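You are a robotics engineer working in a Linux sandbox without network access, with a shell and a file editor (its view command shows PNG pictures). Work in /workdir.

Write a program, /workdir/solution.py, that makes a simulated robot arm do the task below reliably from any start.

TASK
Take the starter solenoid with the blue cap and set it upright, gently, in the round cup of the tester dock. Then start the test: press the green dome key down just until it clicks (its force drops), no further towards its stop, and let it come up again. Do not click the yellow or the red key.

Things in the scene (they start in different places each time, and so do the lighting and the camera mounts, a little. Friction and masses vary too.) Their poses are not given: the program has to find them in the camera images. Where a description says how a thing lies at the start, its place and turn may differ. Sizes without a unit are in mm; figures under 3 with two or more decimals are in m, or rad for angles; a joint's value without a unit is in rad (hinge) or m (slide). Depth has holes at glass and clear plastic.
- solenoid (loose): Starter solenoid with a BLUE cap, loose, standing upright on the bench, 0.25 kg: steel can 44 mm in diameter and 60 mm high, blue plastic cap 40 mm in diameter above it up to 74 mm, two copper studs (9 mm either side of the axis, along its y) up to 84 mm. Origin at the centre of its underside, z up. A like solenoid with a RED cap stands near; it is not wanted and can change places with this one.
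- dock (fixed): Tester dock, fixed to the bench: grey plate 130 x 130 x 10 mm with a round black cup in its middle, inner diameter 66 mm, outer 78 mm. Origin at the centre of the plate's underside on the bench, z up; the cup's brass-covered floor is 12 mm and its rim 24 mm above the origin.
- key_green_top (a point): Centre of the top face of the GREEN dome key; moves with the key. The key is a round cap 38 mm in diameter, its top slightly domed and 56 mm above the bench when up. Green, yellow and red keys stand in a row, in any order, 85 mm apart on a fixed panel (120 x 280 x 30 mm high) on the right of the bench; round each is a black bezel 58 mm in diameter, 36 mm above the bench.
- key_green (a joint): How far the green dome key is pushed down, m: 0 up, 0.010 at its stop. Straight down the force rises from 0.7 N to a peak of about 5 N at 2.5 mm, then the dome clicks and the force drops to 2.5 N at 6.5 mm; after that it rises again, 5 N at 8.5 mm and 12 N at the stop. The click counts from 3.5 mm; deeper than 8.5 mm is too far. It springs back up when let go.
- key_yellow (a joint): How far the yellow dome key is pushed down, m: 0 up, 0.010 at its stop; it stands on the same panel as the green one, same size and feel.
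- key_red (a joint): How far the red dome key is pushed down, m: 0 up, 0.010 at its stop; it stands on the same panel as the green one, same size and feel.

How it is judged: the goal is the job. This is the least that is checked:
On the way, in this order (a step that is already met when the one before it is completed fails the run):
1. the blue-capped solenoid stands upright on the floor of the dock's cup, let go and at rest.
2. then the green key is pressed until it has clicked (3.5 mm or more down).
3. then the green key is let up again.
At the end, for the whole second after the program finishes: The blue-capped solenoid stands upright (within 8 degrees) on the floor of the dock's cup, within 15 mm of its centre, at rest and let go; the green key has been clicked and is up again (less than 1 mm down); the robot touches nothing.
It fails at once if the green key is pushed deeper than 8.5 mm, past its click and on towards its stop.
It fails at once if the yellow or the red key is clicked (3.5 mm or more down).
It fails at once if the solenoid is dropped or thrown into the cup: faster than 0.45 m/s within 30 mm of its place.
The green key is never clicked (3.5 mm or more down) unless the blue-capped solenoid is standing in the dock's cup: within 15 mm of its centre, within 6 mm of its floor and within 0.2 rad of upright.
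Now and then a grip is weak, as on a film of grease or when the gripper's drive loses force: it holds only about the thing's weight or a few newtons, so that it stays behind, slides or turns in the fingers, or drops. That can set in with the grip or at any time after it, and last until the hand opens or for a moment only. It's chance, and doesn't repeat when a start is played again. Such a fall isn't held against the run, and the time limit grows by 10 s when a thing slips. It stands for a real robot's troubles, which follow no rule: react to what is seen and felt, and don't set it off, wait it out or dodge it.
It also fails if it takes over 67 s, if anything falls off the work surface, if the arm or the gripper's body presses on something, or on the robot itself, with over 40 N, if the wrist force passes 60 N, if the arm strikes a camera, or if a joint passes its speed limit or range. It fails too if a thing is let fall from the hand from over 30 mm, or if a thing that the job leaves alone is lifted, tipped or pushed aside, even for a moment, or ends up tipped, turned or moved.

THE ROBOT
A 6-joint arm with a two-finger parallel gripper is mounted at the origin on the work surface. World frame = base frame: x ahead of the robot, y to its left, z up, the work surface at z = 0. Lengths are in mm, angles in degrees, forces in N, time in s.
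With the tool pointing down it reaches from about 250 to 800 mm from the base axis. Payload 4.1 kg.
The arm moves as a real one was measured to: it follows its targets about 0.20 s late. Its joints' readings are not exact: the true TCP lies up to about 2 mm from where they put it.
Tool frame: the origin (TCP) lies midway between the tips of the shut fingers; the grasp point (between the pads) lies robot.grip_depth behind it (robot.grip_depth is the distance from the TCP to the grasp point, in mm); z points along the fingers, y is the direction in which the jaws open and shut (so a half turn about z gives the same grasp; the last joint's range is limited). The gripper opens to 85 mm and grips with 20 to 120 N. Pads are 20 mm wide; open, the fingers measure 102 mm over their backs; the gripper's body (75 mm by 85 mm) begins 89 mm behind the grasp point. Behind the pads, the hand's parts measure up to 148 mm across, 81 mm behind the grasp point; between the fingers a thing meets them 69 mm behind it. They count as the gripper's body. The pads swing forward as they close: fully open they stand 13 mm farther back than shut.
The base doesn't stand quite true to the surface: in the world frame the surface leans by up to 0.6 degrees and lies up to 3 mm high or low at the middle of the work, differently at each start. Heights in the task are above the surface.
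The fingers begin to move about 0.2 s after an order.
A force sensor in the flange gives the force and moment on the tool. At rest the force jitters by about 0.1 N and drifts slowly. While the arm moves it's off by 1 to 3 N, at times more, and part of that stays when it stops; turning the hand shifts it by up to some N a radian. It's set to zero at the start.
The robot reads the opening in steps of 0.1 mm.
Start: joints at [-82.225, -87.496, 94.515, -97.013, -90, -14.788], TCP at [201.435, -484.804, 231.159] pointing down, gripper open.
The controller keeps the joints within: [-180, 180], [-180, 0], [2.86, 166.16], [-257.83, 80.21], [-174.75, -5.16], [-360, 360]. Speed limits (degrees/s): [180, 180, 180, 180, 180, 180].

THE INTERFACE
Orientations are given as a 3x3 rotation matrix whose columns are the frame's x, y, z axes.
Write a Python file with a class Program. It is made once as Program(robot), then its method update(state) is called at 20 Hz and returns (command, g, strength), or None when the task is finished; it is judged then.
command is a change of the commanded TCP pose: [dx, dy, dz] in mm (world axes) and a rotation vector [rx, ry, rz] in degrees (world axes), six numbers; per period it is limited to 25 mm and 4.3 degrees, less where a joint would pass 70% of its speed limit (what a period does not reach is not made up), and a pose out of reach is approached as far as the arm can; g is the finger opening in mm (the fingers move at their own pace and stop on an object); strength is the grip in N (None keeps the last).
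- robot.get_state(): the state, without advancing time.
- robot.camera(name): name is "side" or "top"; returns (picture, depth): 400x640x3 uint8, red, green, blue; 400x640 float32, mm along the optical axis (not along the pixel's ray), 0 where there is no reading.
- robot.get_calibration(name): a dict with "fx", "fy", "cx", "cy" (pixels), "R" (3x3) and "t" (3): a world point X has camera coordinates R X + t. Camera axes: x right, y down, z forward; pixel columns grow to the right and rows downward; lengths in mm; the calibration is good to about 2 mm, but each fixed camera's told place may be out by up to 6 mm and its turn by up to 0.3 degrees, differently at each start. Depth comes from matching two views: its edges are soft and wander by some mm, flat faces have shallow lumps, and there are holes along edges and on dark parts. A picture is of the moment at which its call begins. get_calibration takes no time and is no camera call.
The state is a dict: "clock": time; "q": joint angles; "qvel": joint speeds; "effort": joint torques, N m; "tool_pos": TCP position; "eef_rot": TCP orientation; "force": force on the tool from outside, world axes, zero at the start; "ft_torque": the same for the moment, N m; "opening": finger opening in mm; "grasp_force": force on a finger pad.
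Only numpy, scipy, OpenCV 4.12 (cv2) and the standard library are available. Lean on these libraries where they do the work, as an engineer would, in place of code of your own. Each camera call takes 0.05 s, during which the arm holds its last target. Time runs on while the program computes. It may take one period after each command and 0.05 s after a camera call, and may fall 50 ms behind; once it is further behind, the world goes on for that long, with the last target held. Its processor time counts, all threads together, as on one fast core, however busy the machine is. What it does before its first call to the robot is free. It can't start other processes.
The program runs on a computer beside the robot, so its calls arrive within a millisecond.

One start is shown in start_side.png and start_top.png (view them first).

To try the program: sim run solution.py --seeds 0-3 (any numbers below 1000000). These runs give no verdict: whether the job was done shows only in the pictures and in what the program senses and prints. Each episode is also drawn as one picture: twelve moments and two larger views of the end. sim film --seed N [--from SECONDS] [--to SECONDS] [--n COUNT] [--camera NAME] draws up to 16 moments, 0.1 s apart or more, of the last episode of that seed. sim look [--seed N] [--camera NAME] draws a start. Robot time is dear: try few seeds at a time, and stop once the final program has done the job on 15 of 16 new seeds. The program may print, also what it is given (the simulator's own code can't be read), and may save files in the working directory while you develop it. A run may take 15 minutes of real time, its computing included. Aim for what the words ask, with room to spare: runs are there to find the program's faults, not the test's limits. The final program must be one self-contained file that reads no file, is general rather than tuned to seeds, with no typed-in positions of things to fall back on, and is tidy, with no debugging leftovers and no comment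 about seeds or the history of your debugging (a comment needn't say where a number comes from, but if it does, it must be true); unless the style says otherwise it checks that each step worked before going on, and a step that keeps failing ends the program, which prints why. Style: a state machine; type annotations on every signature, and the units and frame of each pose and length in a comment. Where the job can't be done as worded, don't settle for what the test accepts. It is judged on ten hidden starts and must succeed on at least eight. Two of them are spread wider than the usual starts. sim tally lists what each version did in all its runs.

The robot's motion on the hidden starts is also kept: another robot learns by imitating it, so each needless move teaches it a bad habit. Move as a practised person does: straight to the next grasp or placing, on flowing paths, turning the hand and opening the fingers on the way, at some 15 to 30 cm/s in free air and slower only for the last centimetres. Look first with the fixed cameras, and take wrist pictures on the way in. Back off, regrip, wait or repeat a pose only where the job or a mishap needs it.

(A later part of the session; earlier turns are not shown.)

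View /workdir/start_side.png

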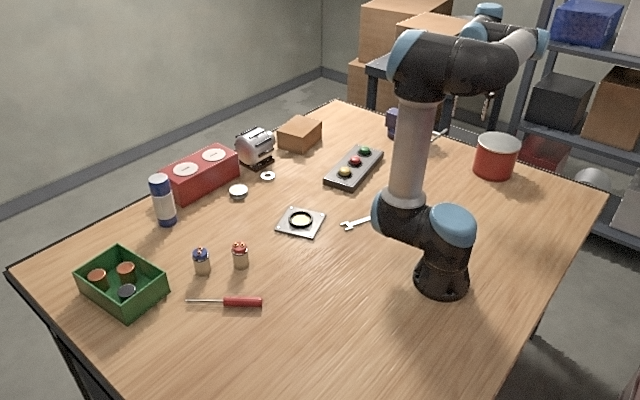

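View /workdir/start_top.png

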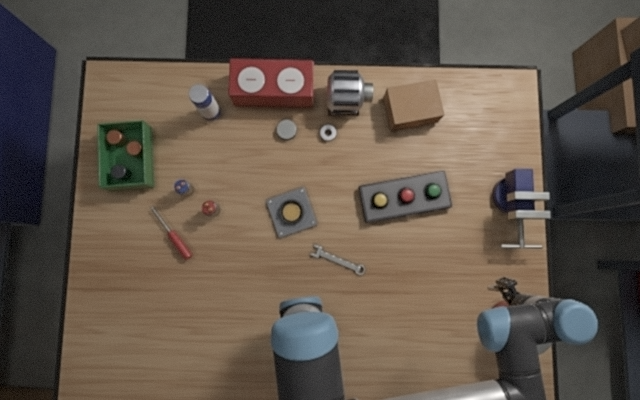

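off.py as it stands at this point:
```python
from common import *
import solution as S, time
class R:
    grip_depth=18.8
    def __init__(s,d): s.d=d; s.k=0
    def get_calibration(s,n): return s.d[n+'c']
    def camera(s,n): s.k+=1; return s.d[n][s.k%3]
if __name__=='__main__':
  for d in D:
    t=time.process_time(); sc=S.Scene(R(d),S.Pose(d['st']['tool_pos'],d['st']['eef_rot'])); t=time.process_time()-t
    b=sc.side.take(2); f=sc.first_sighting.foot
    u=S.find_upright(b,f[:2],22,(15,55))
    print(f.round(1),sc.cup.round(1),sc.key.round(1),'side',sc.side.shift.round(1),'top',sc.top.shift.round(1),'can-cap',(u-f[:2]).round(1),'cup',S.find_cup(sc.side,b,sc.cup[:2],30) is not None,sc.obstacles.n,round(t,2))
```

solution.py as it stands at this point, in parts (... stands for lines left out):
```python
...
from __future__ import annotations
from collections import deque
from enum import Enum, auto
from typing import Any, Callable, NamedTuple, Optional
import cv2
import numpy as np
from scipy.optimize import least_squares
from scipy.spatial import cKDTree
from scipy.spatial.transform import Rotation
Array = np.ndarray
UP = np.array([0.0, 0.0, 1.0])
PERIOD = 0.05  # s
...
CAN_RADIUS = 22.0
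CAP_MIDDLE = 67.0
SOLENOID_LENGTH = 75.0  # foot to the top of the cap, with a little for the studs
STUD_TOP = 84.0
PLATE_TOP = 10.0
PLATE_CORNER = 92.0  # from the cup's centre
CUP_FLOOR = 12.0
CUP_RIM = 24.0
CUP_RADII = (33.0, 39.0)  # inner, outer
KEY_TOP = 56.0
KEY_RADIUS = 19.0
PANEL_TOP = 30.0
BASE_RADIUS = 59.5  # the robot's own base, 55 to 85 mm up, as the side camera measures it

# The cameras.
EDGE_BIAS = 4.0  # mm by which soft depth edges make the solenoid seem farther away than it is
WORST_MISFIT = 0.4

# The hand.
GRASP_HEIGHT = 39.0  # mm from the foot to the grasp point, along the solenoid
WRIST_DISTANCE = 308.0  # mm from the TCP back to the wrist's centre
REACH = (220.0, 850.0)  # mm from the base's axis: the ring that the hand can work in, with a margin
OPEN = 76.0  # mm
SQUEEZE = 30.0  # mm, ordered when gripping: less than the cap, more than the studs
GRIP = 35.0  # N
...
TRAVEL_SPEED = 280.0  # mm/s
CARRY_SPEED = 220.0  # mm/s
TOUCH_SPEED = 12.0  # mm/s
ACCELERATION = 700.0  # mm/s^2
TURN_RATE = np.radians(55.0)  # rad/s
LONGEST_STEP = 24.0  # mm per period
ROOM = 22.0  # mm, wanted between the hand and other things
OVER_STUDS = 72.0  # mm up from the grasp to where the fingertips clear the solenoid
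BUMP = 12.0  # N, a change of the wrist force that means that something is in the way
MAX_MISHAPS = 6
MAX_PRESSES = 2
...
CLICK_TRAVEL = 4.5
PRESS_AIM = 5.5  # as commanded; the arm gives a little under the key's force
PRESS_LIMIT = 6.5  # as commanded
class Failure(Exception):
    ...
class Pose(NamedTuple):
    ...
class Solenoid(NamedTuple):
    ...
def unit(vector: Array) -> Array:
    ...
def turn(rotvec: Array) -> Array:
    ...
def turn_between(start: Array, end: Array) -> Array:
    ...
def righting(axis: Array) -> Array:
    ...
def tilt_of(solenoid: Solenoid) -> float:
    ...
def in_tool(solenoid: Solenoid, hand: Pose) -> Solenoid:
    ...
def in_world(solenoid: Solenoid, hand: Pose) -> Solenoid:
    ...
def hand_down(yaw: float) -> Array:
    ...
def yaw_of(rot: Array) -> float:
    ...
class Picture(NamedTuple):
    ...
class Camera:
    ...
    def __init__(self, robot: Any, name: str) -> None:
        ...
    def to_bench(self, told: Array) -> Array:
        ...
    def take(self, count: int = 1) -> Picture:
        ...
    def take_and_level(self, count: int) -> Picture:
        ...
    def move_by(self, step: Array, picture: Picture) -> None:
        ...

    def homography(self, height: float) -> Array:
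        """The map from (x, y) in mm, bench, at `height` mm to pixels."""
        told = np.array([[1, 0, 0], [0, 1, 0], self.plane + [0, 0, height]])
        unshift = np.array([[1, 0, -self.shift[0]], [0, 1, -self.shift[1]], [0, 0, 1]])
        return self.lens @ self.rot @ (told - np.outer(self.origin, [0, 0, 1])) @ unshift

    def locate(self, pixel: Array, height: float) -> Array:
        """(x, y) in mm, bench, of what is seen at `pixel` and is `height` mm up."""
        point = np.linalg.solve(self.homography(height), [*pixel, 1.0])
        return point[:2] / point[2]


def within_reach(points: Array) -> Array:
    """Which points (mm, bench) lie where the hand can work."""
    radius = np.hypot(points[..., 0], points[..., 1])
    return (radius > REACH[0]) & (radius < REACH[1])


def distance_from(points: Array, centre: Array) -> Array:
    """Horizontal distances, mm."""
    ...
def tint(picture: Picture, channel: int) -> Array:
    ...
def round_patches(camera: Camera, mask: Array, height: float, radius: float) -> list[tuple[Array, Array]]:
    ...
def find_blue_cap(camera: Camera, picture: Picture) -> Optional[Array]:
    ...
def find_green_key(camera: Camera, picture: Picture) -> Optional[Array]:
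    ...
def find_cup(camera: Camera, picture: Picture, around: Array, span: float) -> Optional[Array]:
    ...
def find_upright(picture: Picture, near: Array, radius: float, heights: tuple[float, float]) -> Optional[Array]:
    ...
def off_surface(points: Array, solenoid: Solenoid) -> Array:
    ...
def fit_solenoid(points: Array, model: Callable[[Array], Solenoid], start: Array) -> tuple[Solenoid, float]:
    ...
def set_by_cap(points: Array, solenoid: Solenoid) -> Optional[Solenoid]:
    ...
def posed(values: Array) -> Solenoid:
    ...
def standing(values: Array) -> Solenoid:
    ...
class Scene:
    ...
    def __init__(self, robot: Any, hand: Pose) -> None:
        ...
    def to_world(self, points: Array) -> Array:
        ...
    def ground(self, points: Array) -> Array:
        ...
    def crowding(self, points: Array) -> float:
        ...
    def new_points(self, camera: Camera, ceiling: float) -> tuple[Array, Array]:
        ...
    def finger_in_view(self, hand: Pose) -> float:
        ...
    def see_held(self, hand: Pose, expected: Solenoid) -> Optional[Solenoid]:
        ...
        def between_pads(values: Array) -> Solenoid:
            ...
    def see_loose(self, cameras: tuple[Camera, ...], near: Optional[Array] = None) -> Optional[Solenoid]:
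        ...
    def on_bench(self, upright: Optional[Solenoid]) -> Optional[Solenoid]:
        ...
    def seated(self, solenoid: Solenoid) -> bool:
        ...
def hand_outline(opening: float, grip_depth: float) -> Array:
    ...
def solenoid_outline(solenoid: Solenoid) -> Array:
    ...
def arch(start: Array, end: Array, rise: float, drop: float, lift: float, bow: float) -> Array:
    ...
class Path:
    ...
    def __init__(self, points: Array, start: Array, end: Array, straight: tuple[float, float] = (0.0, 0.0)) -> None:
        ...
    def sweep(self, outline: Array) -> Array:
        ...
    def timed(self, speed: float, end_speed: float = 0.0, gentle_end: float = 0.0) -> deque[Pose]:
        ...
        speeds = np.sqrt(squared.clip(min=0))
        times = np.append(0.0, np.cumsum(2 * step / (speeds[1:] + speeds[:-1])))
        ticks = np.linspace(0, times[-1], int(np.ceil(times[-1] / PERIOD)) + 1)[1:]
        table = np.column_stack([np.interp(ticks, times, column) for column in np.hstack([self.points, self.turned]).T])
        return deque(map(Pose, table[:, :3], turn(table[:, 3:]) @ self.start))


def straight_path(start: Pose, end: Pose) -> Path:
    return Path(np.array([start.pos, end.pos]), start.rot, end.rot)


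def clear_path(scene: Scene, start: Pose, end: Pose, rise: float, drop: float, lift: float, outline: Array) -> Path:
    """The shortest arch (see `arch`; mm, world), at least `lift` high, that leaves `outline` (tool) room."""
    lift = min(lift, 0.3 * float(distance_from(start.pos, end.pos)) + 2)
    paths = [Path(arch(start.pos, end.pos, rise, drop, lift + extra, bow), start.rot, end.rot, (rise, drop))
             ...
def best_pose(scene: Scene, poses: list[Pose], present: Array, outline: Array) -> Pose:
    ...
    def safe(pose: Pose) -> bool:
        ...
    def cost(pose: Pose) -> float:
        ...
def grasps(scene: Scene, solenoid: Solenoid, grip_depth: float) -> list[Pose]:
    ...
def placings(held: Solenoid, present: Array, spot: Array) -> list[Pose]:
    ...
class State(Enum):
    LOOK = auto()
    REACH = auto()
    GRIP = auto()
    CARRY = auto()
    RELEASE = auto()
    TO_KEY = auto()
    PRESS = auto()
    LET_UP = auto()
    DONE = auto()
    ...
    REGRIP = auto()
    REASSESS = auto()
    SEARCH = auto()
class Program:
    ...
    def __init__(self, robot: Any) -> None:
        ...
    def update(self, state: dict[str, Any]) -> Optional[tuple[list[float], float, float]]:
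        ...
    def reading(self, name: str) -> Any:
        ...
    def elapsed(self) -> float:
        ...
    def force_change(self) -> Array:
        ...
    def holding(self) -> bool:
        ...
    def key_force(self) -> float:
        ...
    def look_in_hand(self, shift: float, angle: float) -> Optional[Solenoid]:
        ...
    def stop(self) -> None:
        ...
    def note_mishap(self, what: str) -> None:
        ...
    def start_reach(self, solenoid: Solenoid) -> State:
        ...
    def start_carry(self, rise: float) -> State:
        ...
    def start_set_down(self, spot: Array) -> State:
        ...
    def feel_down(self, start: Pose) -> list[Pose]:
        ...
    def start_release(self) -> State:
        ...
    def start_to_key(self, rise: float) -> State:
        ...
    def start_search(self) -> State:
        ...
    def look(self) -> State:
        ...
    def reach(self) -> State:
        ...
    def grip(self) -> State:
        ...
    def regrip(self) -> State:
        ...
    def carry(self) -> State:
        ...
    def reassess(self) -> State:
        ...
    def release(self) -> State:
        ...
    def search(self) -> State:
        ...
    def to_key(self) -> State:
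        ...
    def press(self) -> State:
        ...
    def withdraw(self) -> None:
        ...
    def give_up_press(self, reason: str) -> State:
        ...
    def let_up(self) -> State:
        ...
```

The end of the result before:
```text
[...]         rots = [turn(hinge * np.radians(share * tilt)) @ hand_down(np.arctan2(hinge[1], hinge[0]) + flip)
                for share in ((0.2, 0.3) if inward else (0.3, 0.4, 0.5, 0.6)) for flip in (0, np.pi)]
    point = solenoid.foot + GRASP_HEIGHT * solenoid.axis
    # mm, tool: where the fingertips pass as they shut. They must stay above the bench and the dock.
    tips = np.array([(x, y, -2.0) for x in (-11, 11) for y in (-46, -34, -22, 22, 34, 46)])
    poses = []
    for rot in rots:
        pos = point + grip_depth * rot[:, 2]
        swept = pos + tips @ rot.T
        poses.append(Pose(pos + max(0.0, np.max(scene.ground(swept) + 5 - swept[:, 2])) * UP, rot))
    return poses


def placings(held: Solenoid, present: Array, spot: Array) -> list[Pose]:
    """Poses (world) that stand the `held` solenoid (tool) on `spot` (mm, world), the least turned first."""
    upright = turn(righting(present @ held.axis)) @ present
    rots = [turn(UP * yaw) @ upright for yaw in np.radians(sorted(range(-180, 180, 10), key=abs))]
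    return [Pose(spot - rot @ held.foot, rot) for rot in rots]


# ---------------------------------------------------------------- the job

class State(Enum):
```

```bash
cd /workdir; python3 - <<'E'
s=open('solution.py').read()
a=s.index("\n    def locate("); b=s.index("\n\ndef within_reach"); s=s[:a]+s[b:]
s=s.replace("WORST_MISFIT = 0.4\n","WORST_MISFIT = 0.4  # see fit_solenoid\n")
s=s.replace("def straight_path(start: Pose, end: Pose) -> Path:\n",'def straight_path(start: Pose, end: Pose) -> Path:\n    """The straight line between two poses (world)."""\n')
open('solution.py','w').write(s)
E
cat > off6.py <<'E'
from off import *
from scipy.spatial import cKDTree
for d in (D[0],D[1],D[4]):
  for f in (.25,.5,.65):
    r=R(d); P=S.Program(r); P.update(dict(d['st'])); sc=P.scene; g=P.plan[-1]
    c=sc.first_sighting.foot*(1-f)+sc.cup*f; xs=np.mgrid[-21:22:3,-21:22:3].reshape(2,-1).T; xs=xs[np.hypot(*xs.T)<21]
    sc.obstacles=cKDTree(np.vstack([sc.obstacles.data,np.c_[xs+c[:2],np.full(len(xs),75.)]]))
    P.target=P.hand=g; P.held=S.in_tool(P.solenoid,g); P.start_carry(36.)
    o=np.vstack([S.hand_outline(44,18.8),S.solenoid_outline(P.held)]); W=np.vstack([p.pos+o@p.rot.T for p in P.plan])
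    print(f,'gap %.0f'%S.off_surface(W,S.Solenoid(c*[1,1,0],S.UP)).min(),'top z %.0f'%max(p.pos[2] for p in P.plan))
E
python3 off6.py; sim run solution.py --seeds 100-107
```

```text
0.25 gap 21 top z 133
0.5 gap 17 top z 78
0.65 gap 18 top z 103
0.25 gap 26 top z 176
0.5 gap 27 top z 101
0.65 gap 27 top z 131
0.25 gap 20 top z 131
0.5 gap 28 top z 102
0.65 gap 17 top z 102
seed 100: ran (15.17 s, 0.07 s of it while the program computed)
  peaks (forces smoothed over 0.04 s; joint_speed as a share of its limit): {'wrist_N': 16.75, 'joint_speed': 0.25}
  printed:
    Done: the solenoid stands in the cup; the green key went 4.5 mm down and is up again.
seed 101: ran (14.35 s, 0.1 s of it while the program computed)
  peaks (forces smoothed over 0.04 s; joint_speed as a share of its limit): {'wrist_N': 18.55, 'joint_speed': 0.24}
  printed:
    Done: the solenoid stands in the cup; the green key went 4.6 mm down and is up again.
seed 102: ran (14.53 s, 0.08 s of it while the program computed)
  peaks (forces smoothed over 0.04 s; joint_speed as a share of its limit): {'wrist_N': 19.05, 'joint_speed': 0.24}
  printed:
    Done: the solenoid stands in the cup; the green key went 4.6 mm down and is up again.
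seed 103: ran (15.75 s, 0.1 s of it while the program computed)
  peaks (forces smoothed over 0.04 s; joint_speed as a share of its limit): {'wrist_N': 16.98, 'joint_speed': 0.26}
  printed:
    Done: the solenoid stands in the cup; the green key went 4.6 mm down and is up again.
seed 104: ran (14.37 s, 0.07 s of it while the program computed)
  peaks (forces smoothed over 0.04 s; joint_speed as a share of its limit): {'wrist_N': 17.12, 'joint_speed': 0.23}
  printed:
    Done: the solenoid stands in the cup; the green key went 4.5 mm down and is up again.
seed 105: ran (13.67 s, 0.07 s of it while the program computed)
  peaks (forces smoothed over 0.04 s; joint_speed as a share of its limit): {'wrist_N': 18.37, 'joint_speed': 0.28}
  printed:
    Done: the solenoid stands in the cup; the green key went 4.6 mm down and is up again.
seed 106: ran (15.51 s, 0.06 s of it while the program computed)
  peaks (forces smoothed over 0.04 s; joint_speed as a share of its limit): {'wrist_N': 18.61, 'joint_speed': 0.27}
  printed:
    Done: the solenoid stands in the cup; the green key went 4.6 mm down and is up again.
seed 107: ran (15.65 s)
  peaks (forces smoothed over 0.04 s; joint_speed as a share of its limit): {'wrist_N': 18.91, 'joint_speed': 0.23}
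  printed:
    Done: the solenoid stands in the cup; the green key went 4.7 mm down and is up again.
seed 100 drawn, picture: /workdir/pics/film_51_100.png
seed 101 drawn, picture: /workdir/pics/film_51_101.png
seed 102 drawn, picture: /workdir/pics/film_51_102.png
seed 103 drawn, picture: /workdir/pics/film_51_103.png
seed 104 drawn, picture: /workdir/pics/film_51_104.png
seed 105 drawn, picture: /workdir/pics/film_51_105.png
seed 106 drawn, picture: /workdir/pics/film_51_106.png
seed 107 drawn, picture: /workdir/pics/film_51_107.png
8 run
```

```bash
cd /workdir; sim run solution.py --seeds 108-115 | grep -v drawn; cat > ends.py <<'E'
import cv2,glob,numpy as np
fs=[sorted(glob.glob('pics/film_*_%d.png'%s))[-1] for s in range(100,116)]
T=[]
for f,s in zip(fs,range(100,116)):
    im=cv2.imread(f); t=np.hstack([im[780:1020,90:470],im[800:1040,700:1080]]); t=cv2.resize(t,None,fx=1.25,fy=1.25); cv2.putText(t,str(s),(5,20),0,.7,(255,255,255),2); T.append(t)
for k in (0,1): cv2.imwrite('ends%d.png'%k,np.vstack([np.hstack(T[i:i+2]) for i in range(8*k,8*k+8,2)]))
E
python3 ends.py
```

View /workdir/ends0.png

View /workdir/ends1.png

```text
seed 108: ran (14.77 s, 0.07 s of it while the program computed)
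  peaks (forces smoothed over 0.04 s; joint_speed as a share of its limit): {'wrist_N': 18.45, 'joint_speed': 0.25}
  printed:
    Done: the solenoid stands in the cup; the green key went 4.7 mm down and is up again.
seed 109: ran (14.93 s, 0.08 s of it while the program computed)
  peaks (forces smoothed over 0.04 s; joint_speed as a share of its limit): {'wrist_N': 22.45, 'joint_speed': 0.24}
  printed:
    Done: the solenoid stands in the cup; the green key went 4.6 mm down and is up again.
seed 110: ran (14.72 s, 0.07 s of it while the program computed)
  peaks (forces smoothed over 0.04 s; joint_speed as a share of its limit): {'wrist_N': 17.16, 'joint_speed': 0.24}
  printed:
    Done: the solenoid stands in the cup; the green key went 4.6 mm down and is up again.
seed 111: ran (19.92 s, 0.07 s of it while the program computed)
  peaks (forces smoothed over 0.04 s; joint_speed as a share of its limit): {'wrist_N': 19.5, 'joint_speed': 0.22}
  printed:
    At 5.5 s the grip gave way.
    Done: the solenoid stands in the cup; the green key went 4.8 mm down and is up again.
seed 112: ran (16.05 s, 0.05 s of it while the program computed)
  peaks (forces smoothed over 0.04 s; joint_speed as a share of its limit): {'wrist_N': 17.09, 'joint_speed': 0.3}
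  printed:
    Done: the solenoid stands in the cup; the green key went 4.6 mm down and is up again.
seed 113: ran (15.07 s, 0.07 s of it while the program computed)
  peaks (forces smoothed over 0.04 s; joint_speed as a share of its limit): {'wrist_N': 18.41, 'joint_speed': 0.23}
  printed:
    Done: the solenoid stands in the cup; the green key went 4.6 mm down and is up again.
seed 114: ran (19.62 s, 0.07 s of it while the program computed)
  peaks (forces smoothed over 0.04 s; joint_speed as a share of its limit): {'wrist_N': 17.12, 'joint_speed': 0.27}
  printed:
    At 5.3 s the solenoid moved in the fingers.
    Done: the solenoid stands in the cup; the green key went 4.6 mm down and is up again.
seed 115: ran (14.12 s, 0.07 s of it while the program computed)
  peaks (forces smoothed over 0.04 s; joint_speed as a share of its limit): {'wrist_N': 19.42, 'joint_speed': 0.23}
  printed:
    Done: the solenoid stands in the cup; the green key went 4.7 mm down and is up again.
8 run
```

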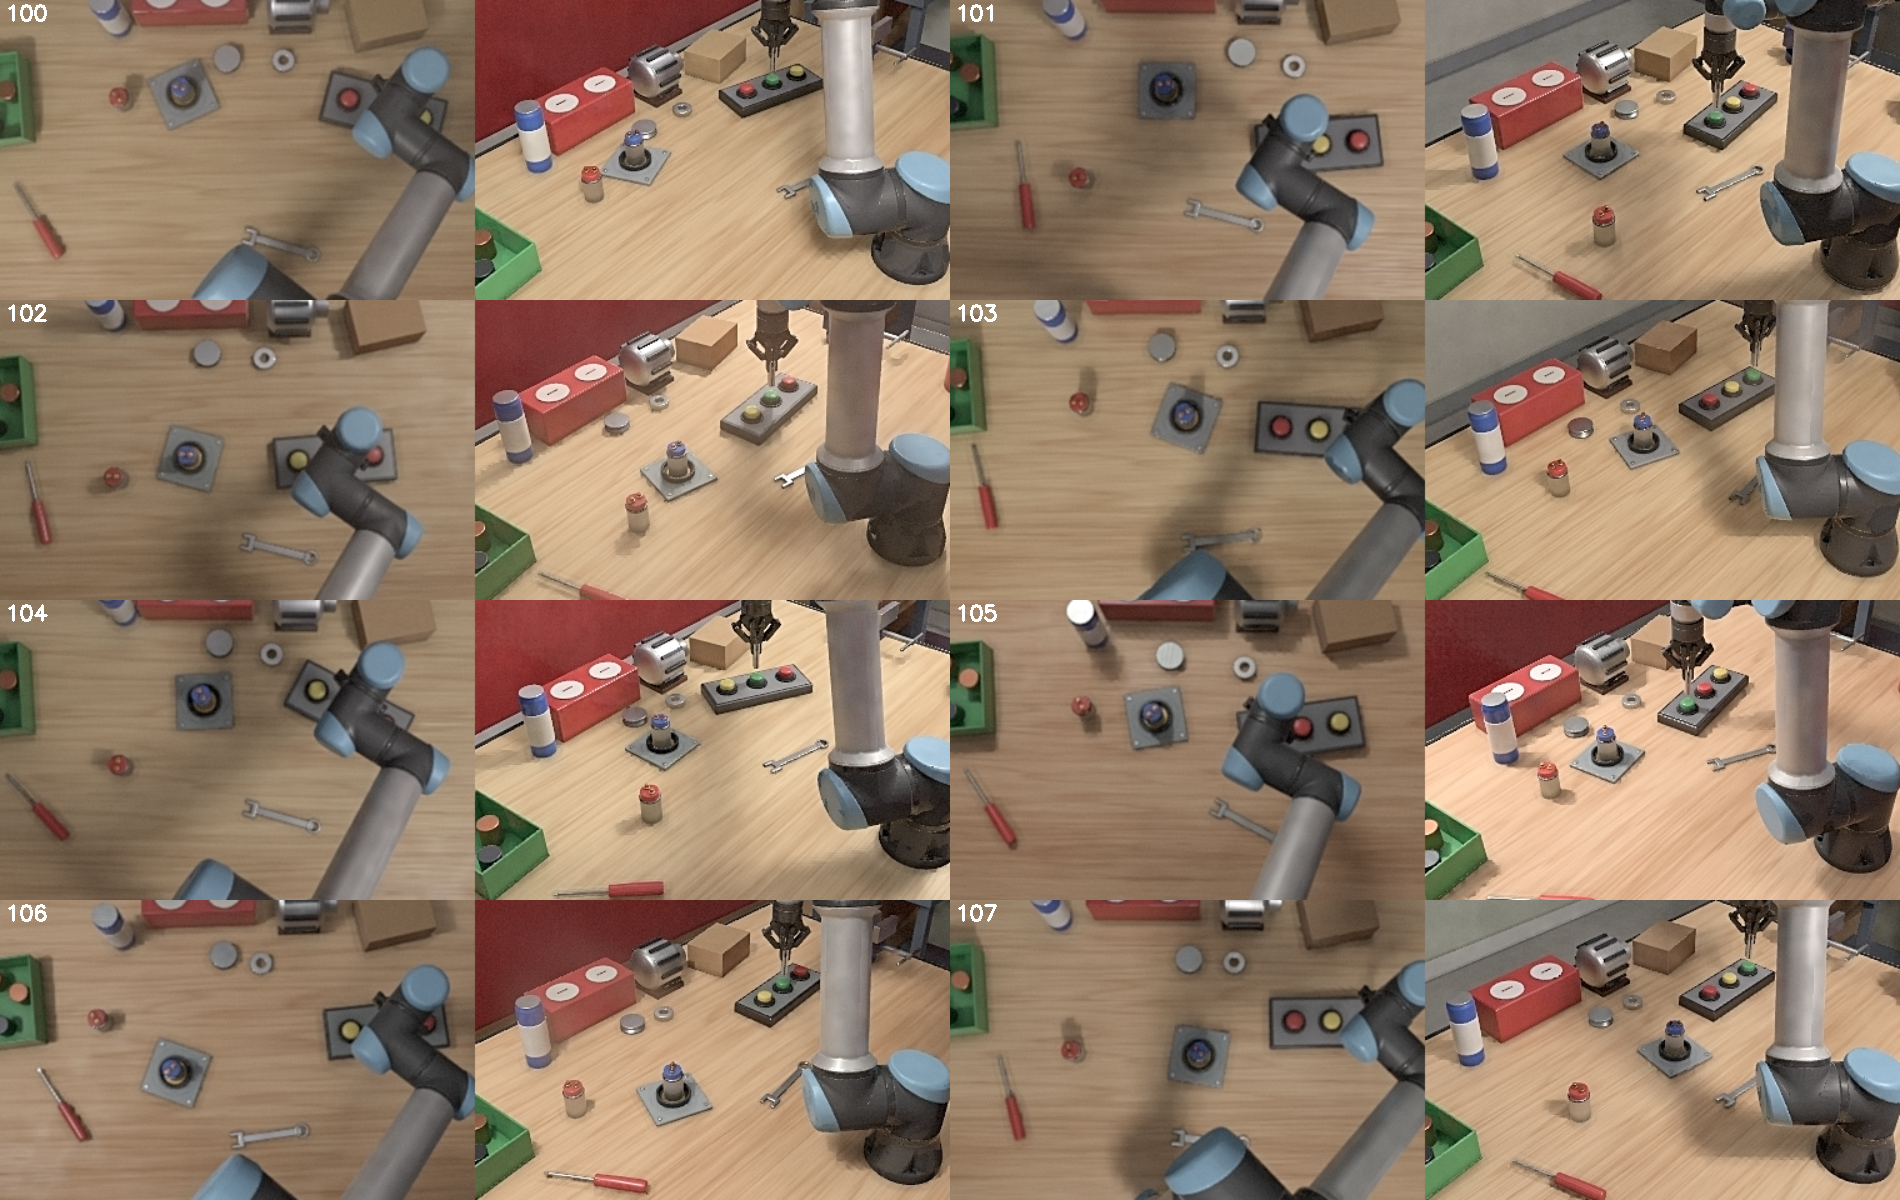

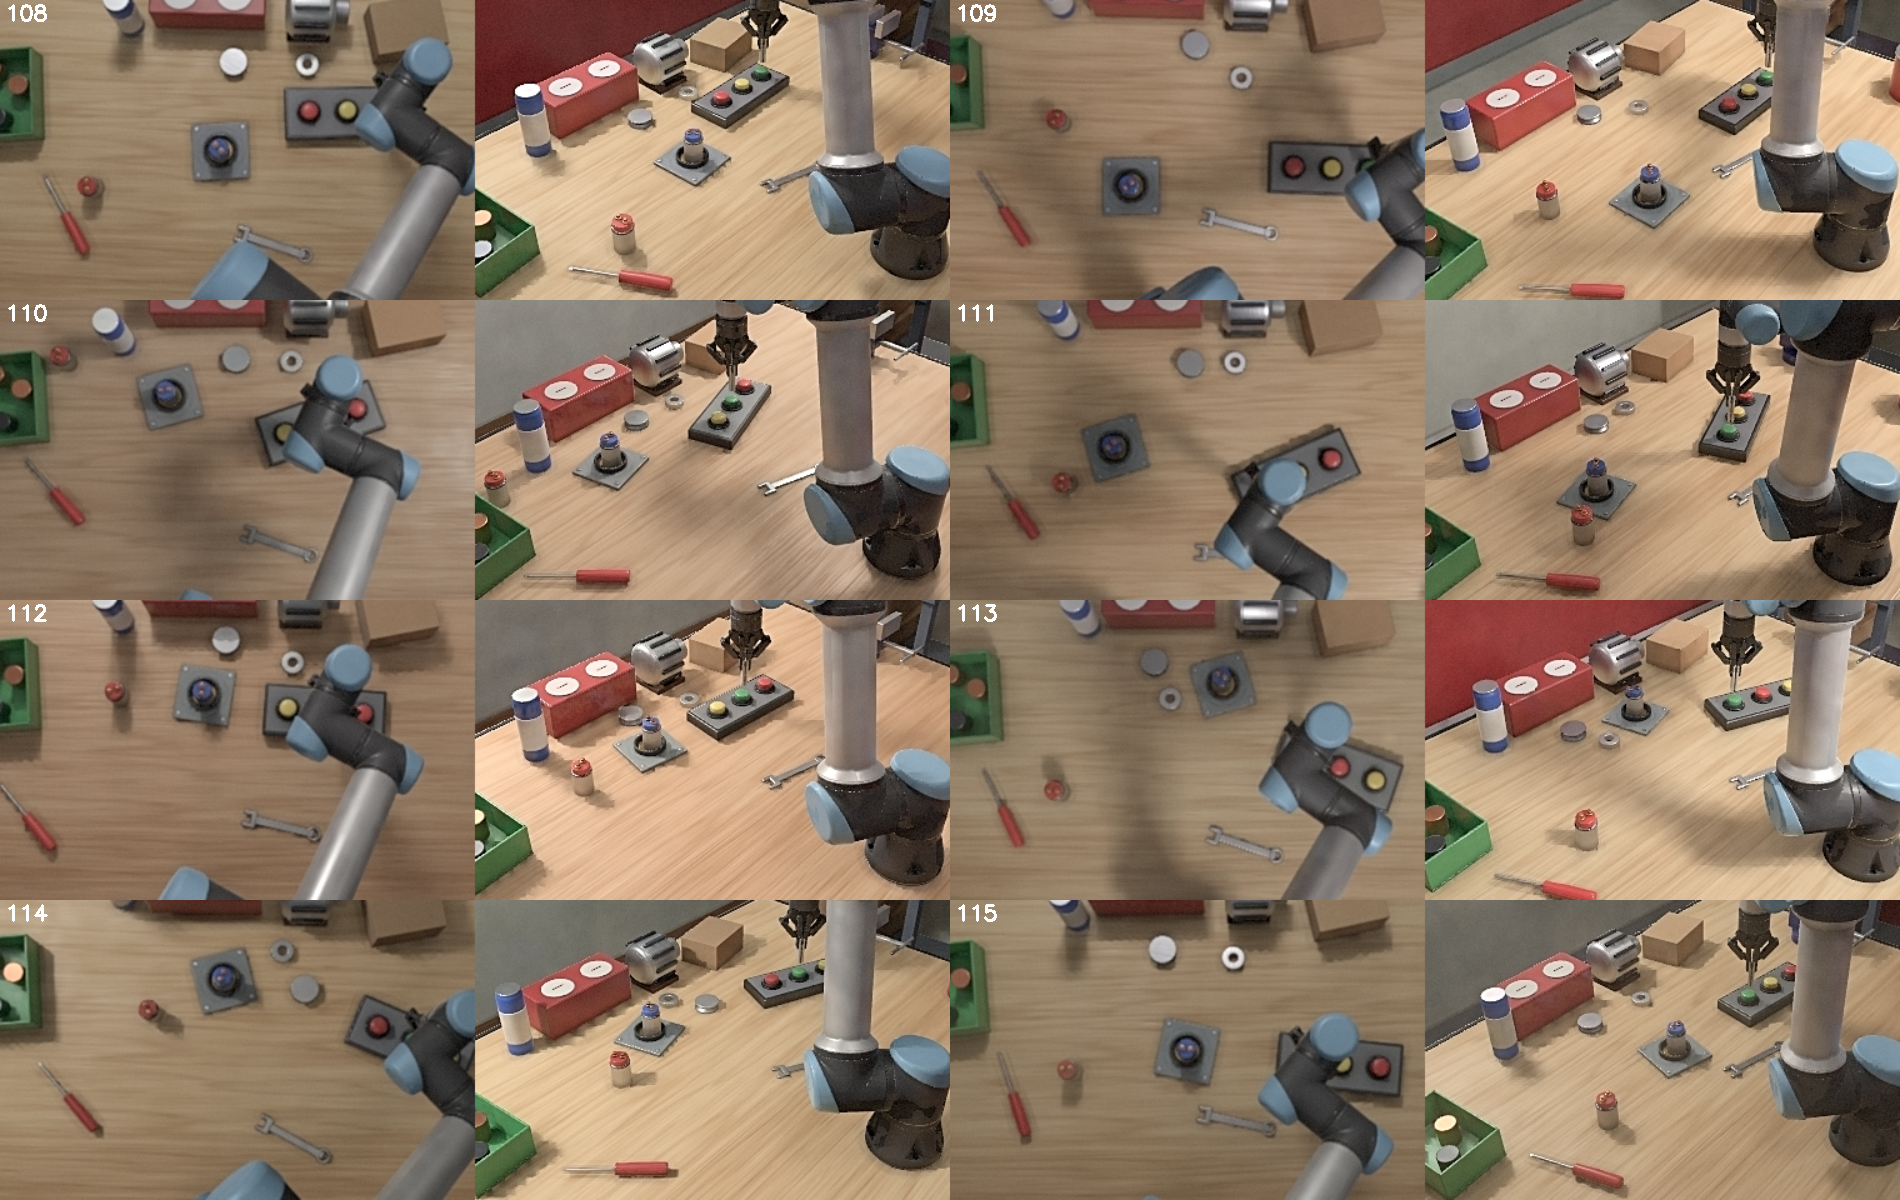

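```bash
cd /workdir; sim tally; python3 - <<'E'
import ast
t=ast.parse(open('solution.py').read())
print('unannotated:',[f.name for f in ast.walk(t) if isinstance(f,ast.FunctionDef) and (f.returns is None or any(a.annotation is None and a.arg!='self' for a in f.args.args))])
E
grep -niE "seed|debug|open\(|pickle" solution.py; mkdir -p dev_files; mv x_*.py off*.py v*.py mk.py pl.py ends* common.py grab.py dev.py data logs *_all.png z.png pl.png caps.png keypics.pkl dev_files/; ls
```

```text
versions 1-2: 12 runs
version 3, dev.py: 3 runs, on seeds 0-2; peak wrist force 61 N, highest fall 0 mm, largest shift of a thing to be left alone 0 mm
version 4, dev.py: 3 runs, on seeds 0-2; peak wrist force 17 N, highest fall 0 mm, largest shift of a thing to be left alone 0 mm
version 5, dev.py: 1 runs, on seeds 1; peak wrist force 14 N, highest fall 0 mm, largest shift of a thing to be left alone 0 mm
version 6, dev.py: 1 runs, on seeds 5; peak wrist force 6 N, highest fall 0 mm, largest shift of a thing to be left alone 0 mm
version 7, dev.py: 1 runs, on seeds 1; peak wrist force 23 N, highest fall 0 mm, largest shift of a thing to be left alone 0 mm
version 8, dev.py: 4 runs, on seeds 0-3; peak wrist force 18 N, highest fall 9 mm, largest shift of a thing to be left alone 0 mm
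version 9, dev.py: 3 runs, on seeds 0-2; peak wrist force 18 N, highest fall 32 mm, largest shift of a thing to be left alone 0 mm
version 10, dev.py: 4 runs, on seeds 0-3; peak wrist force 18 N, highest fall 42 mm, largest shift of a thing to be left alone 0 mm
version 11, dev.py: 4 runs, on seeds 1,5,7,9; peak wrist force 20 N, highest fall 1 mm, largest shift of a thing to be left alone 23 mm
version 12, dev.py: 4 runs, on seeds 4-5,7-8; peak wrist force 61 N, highest fall 20 mm, largest shift of a thing to be left alone 0 mm
version 13, dev.py: 3 runs, on seeds 8,10-11; peak wrist force 56 N, highest fall 19 mm, largest shift of a thing to be left alone 0 mm
version 14, solution.py as it stands: 16 runs, on seeds 100-115; peak wrist force 22 N, highest fall 0 mm, largest shift of a thing to be left alone 0 mm
unannotated: []
dev_files
pics
solution.py
start_side.png
start_top.png
```

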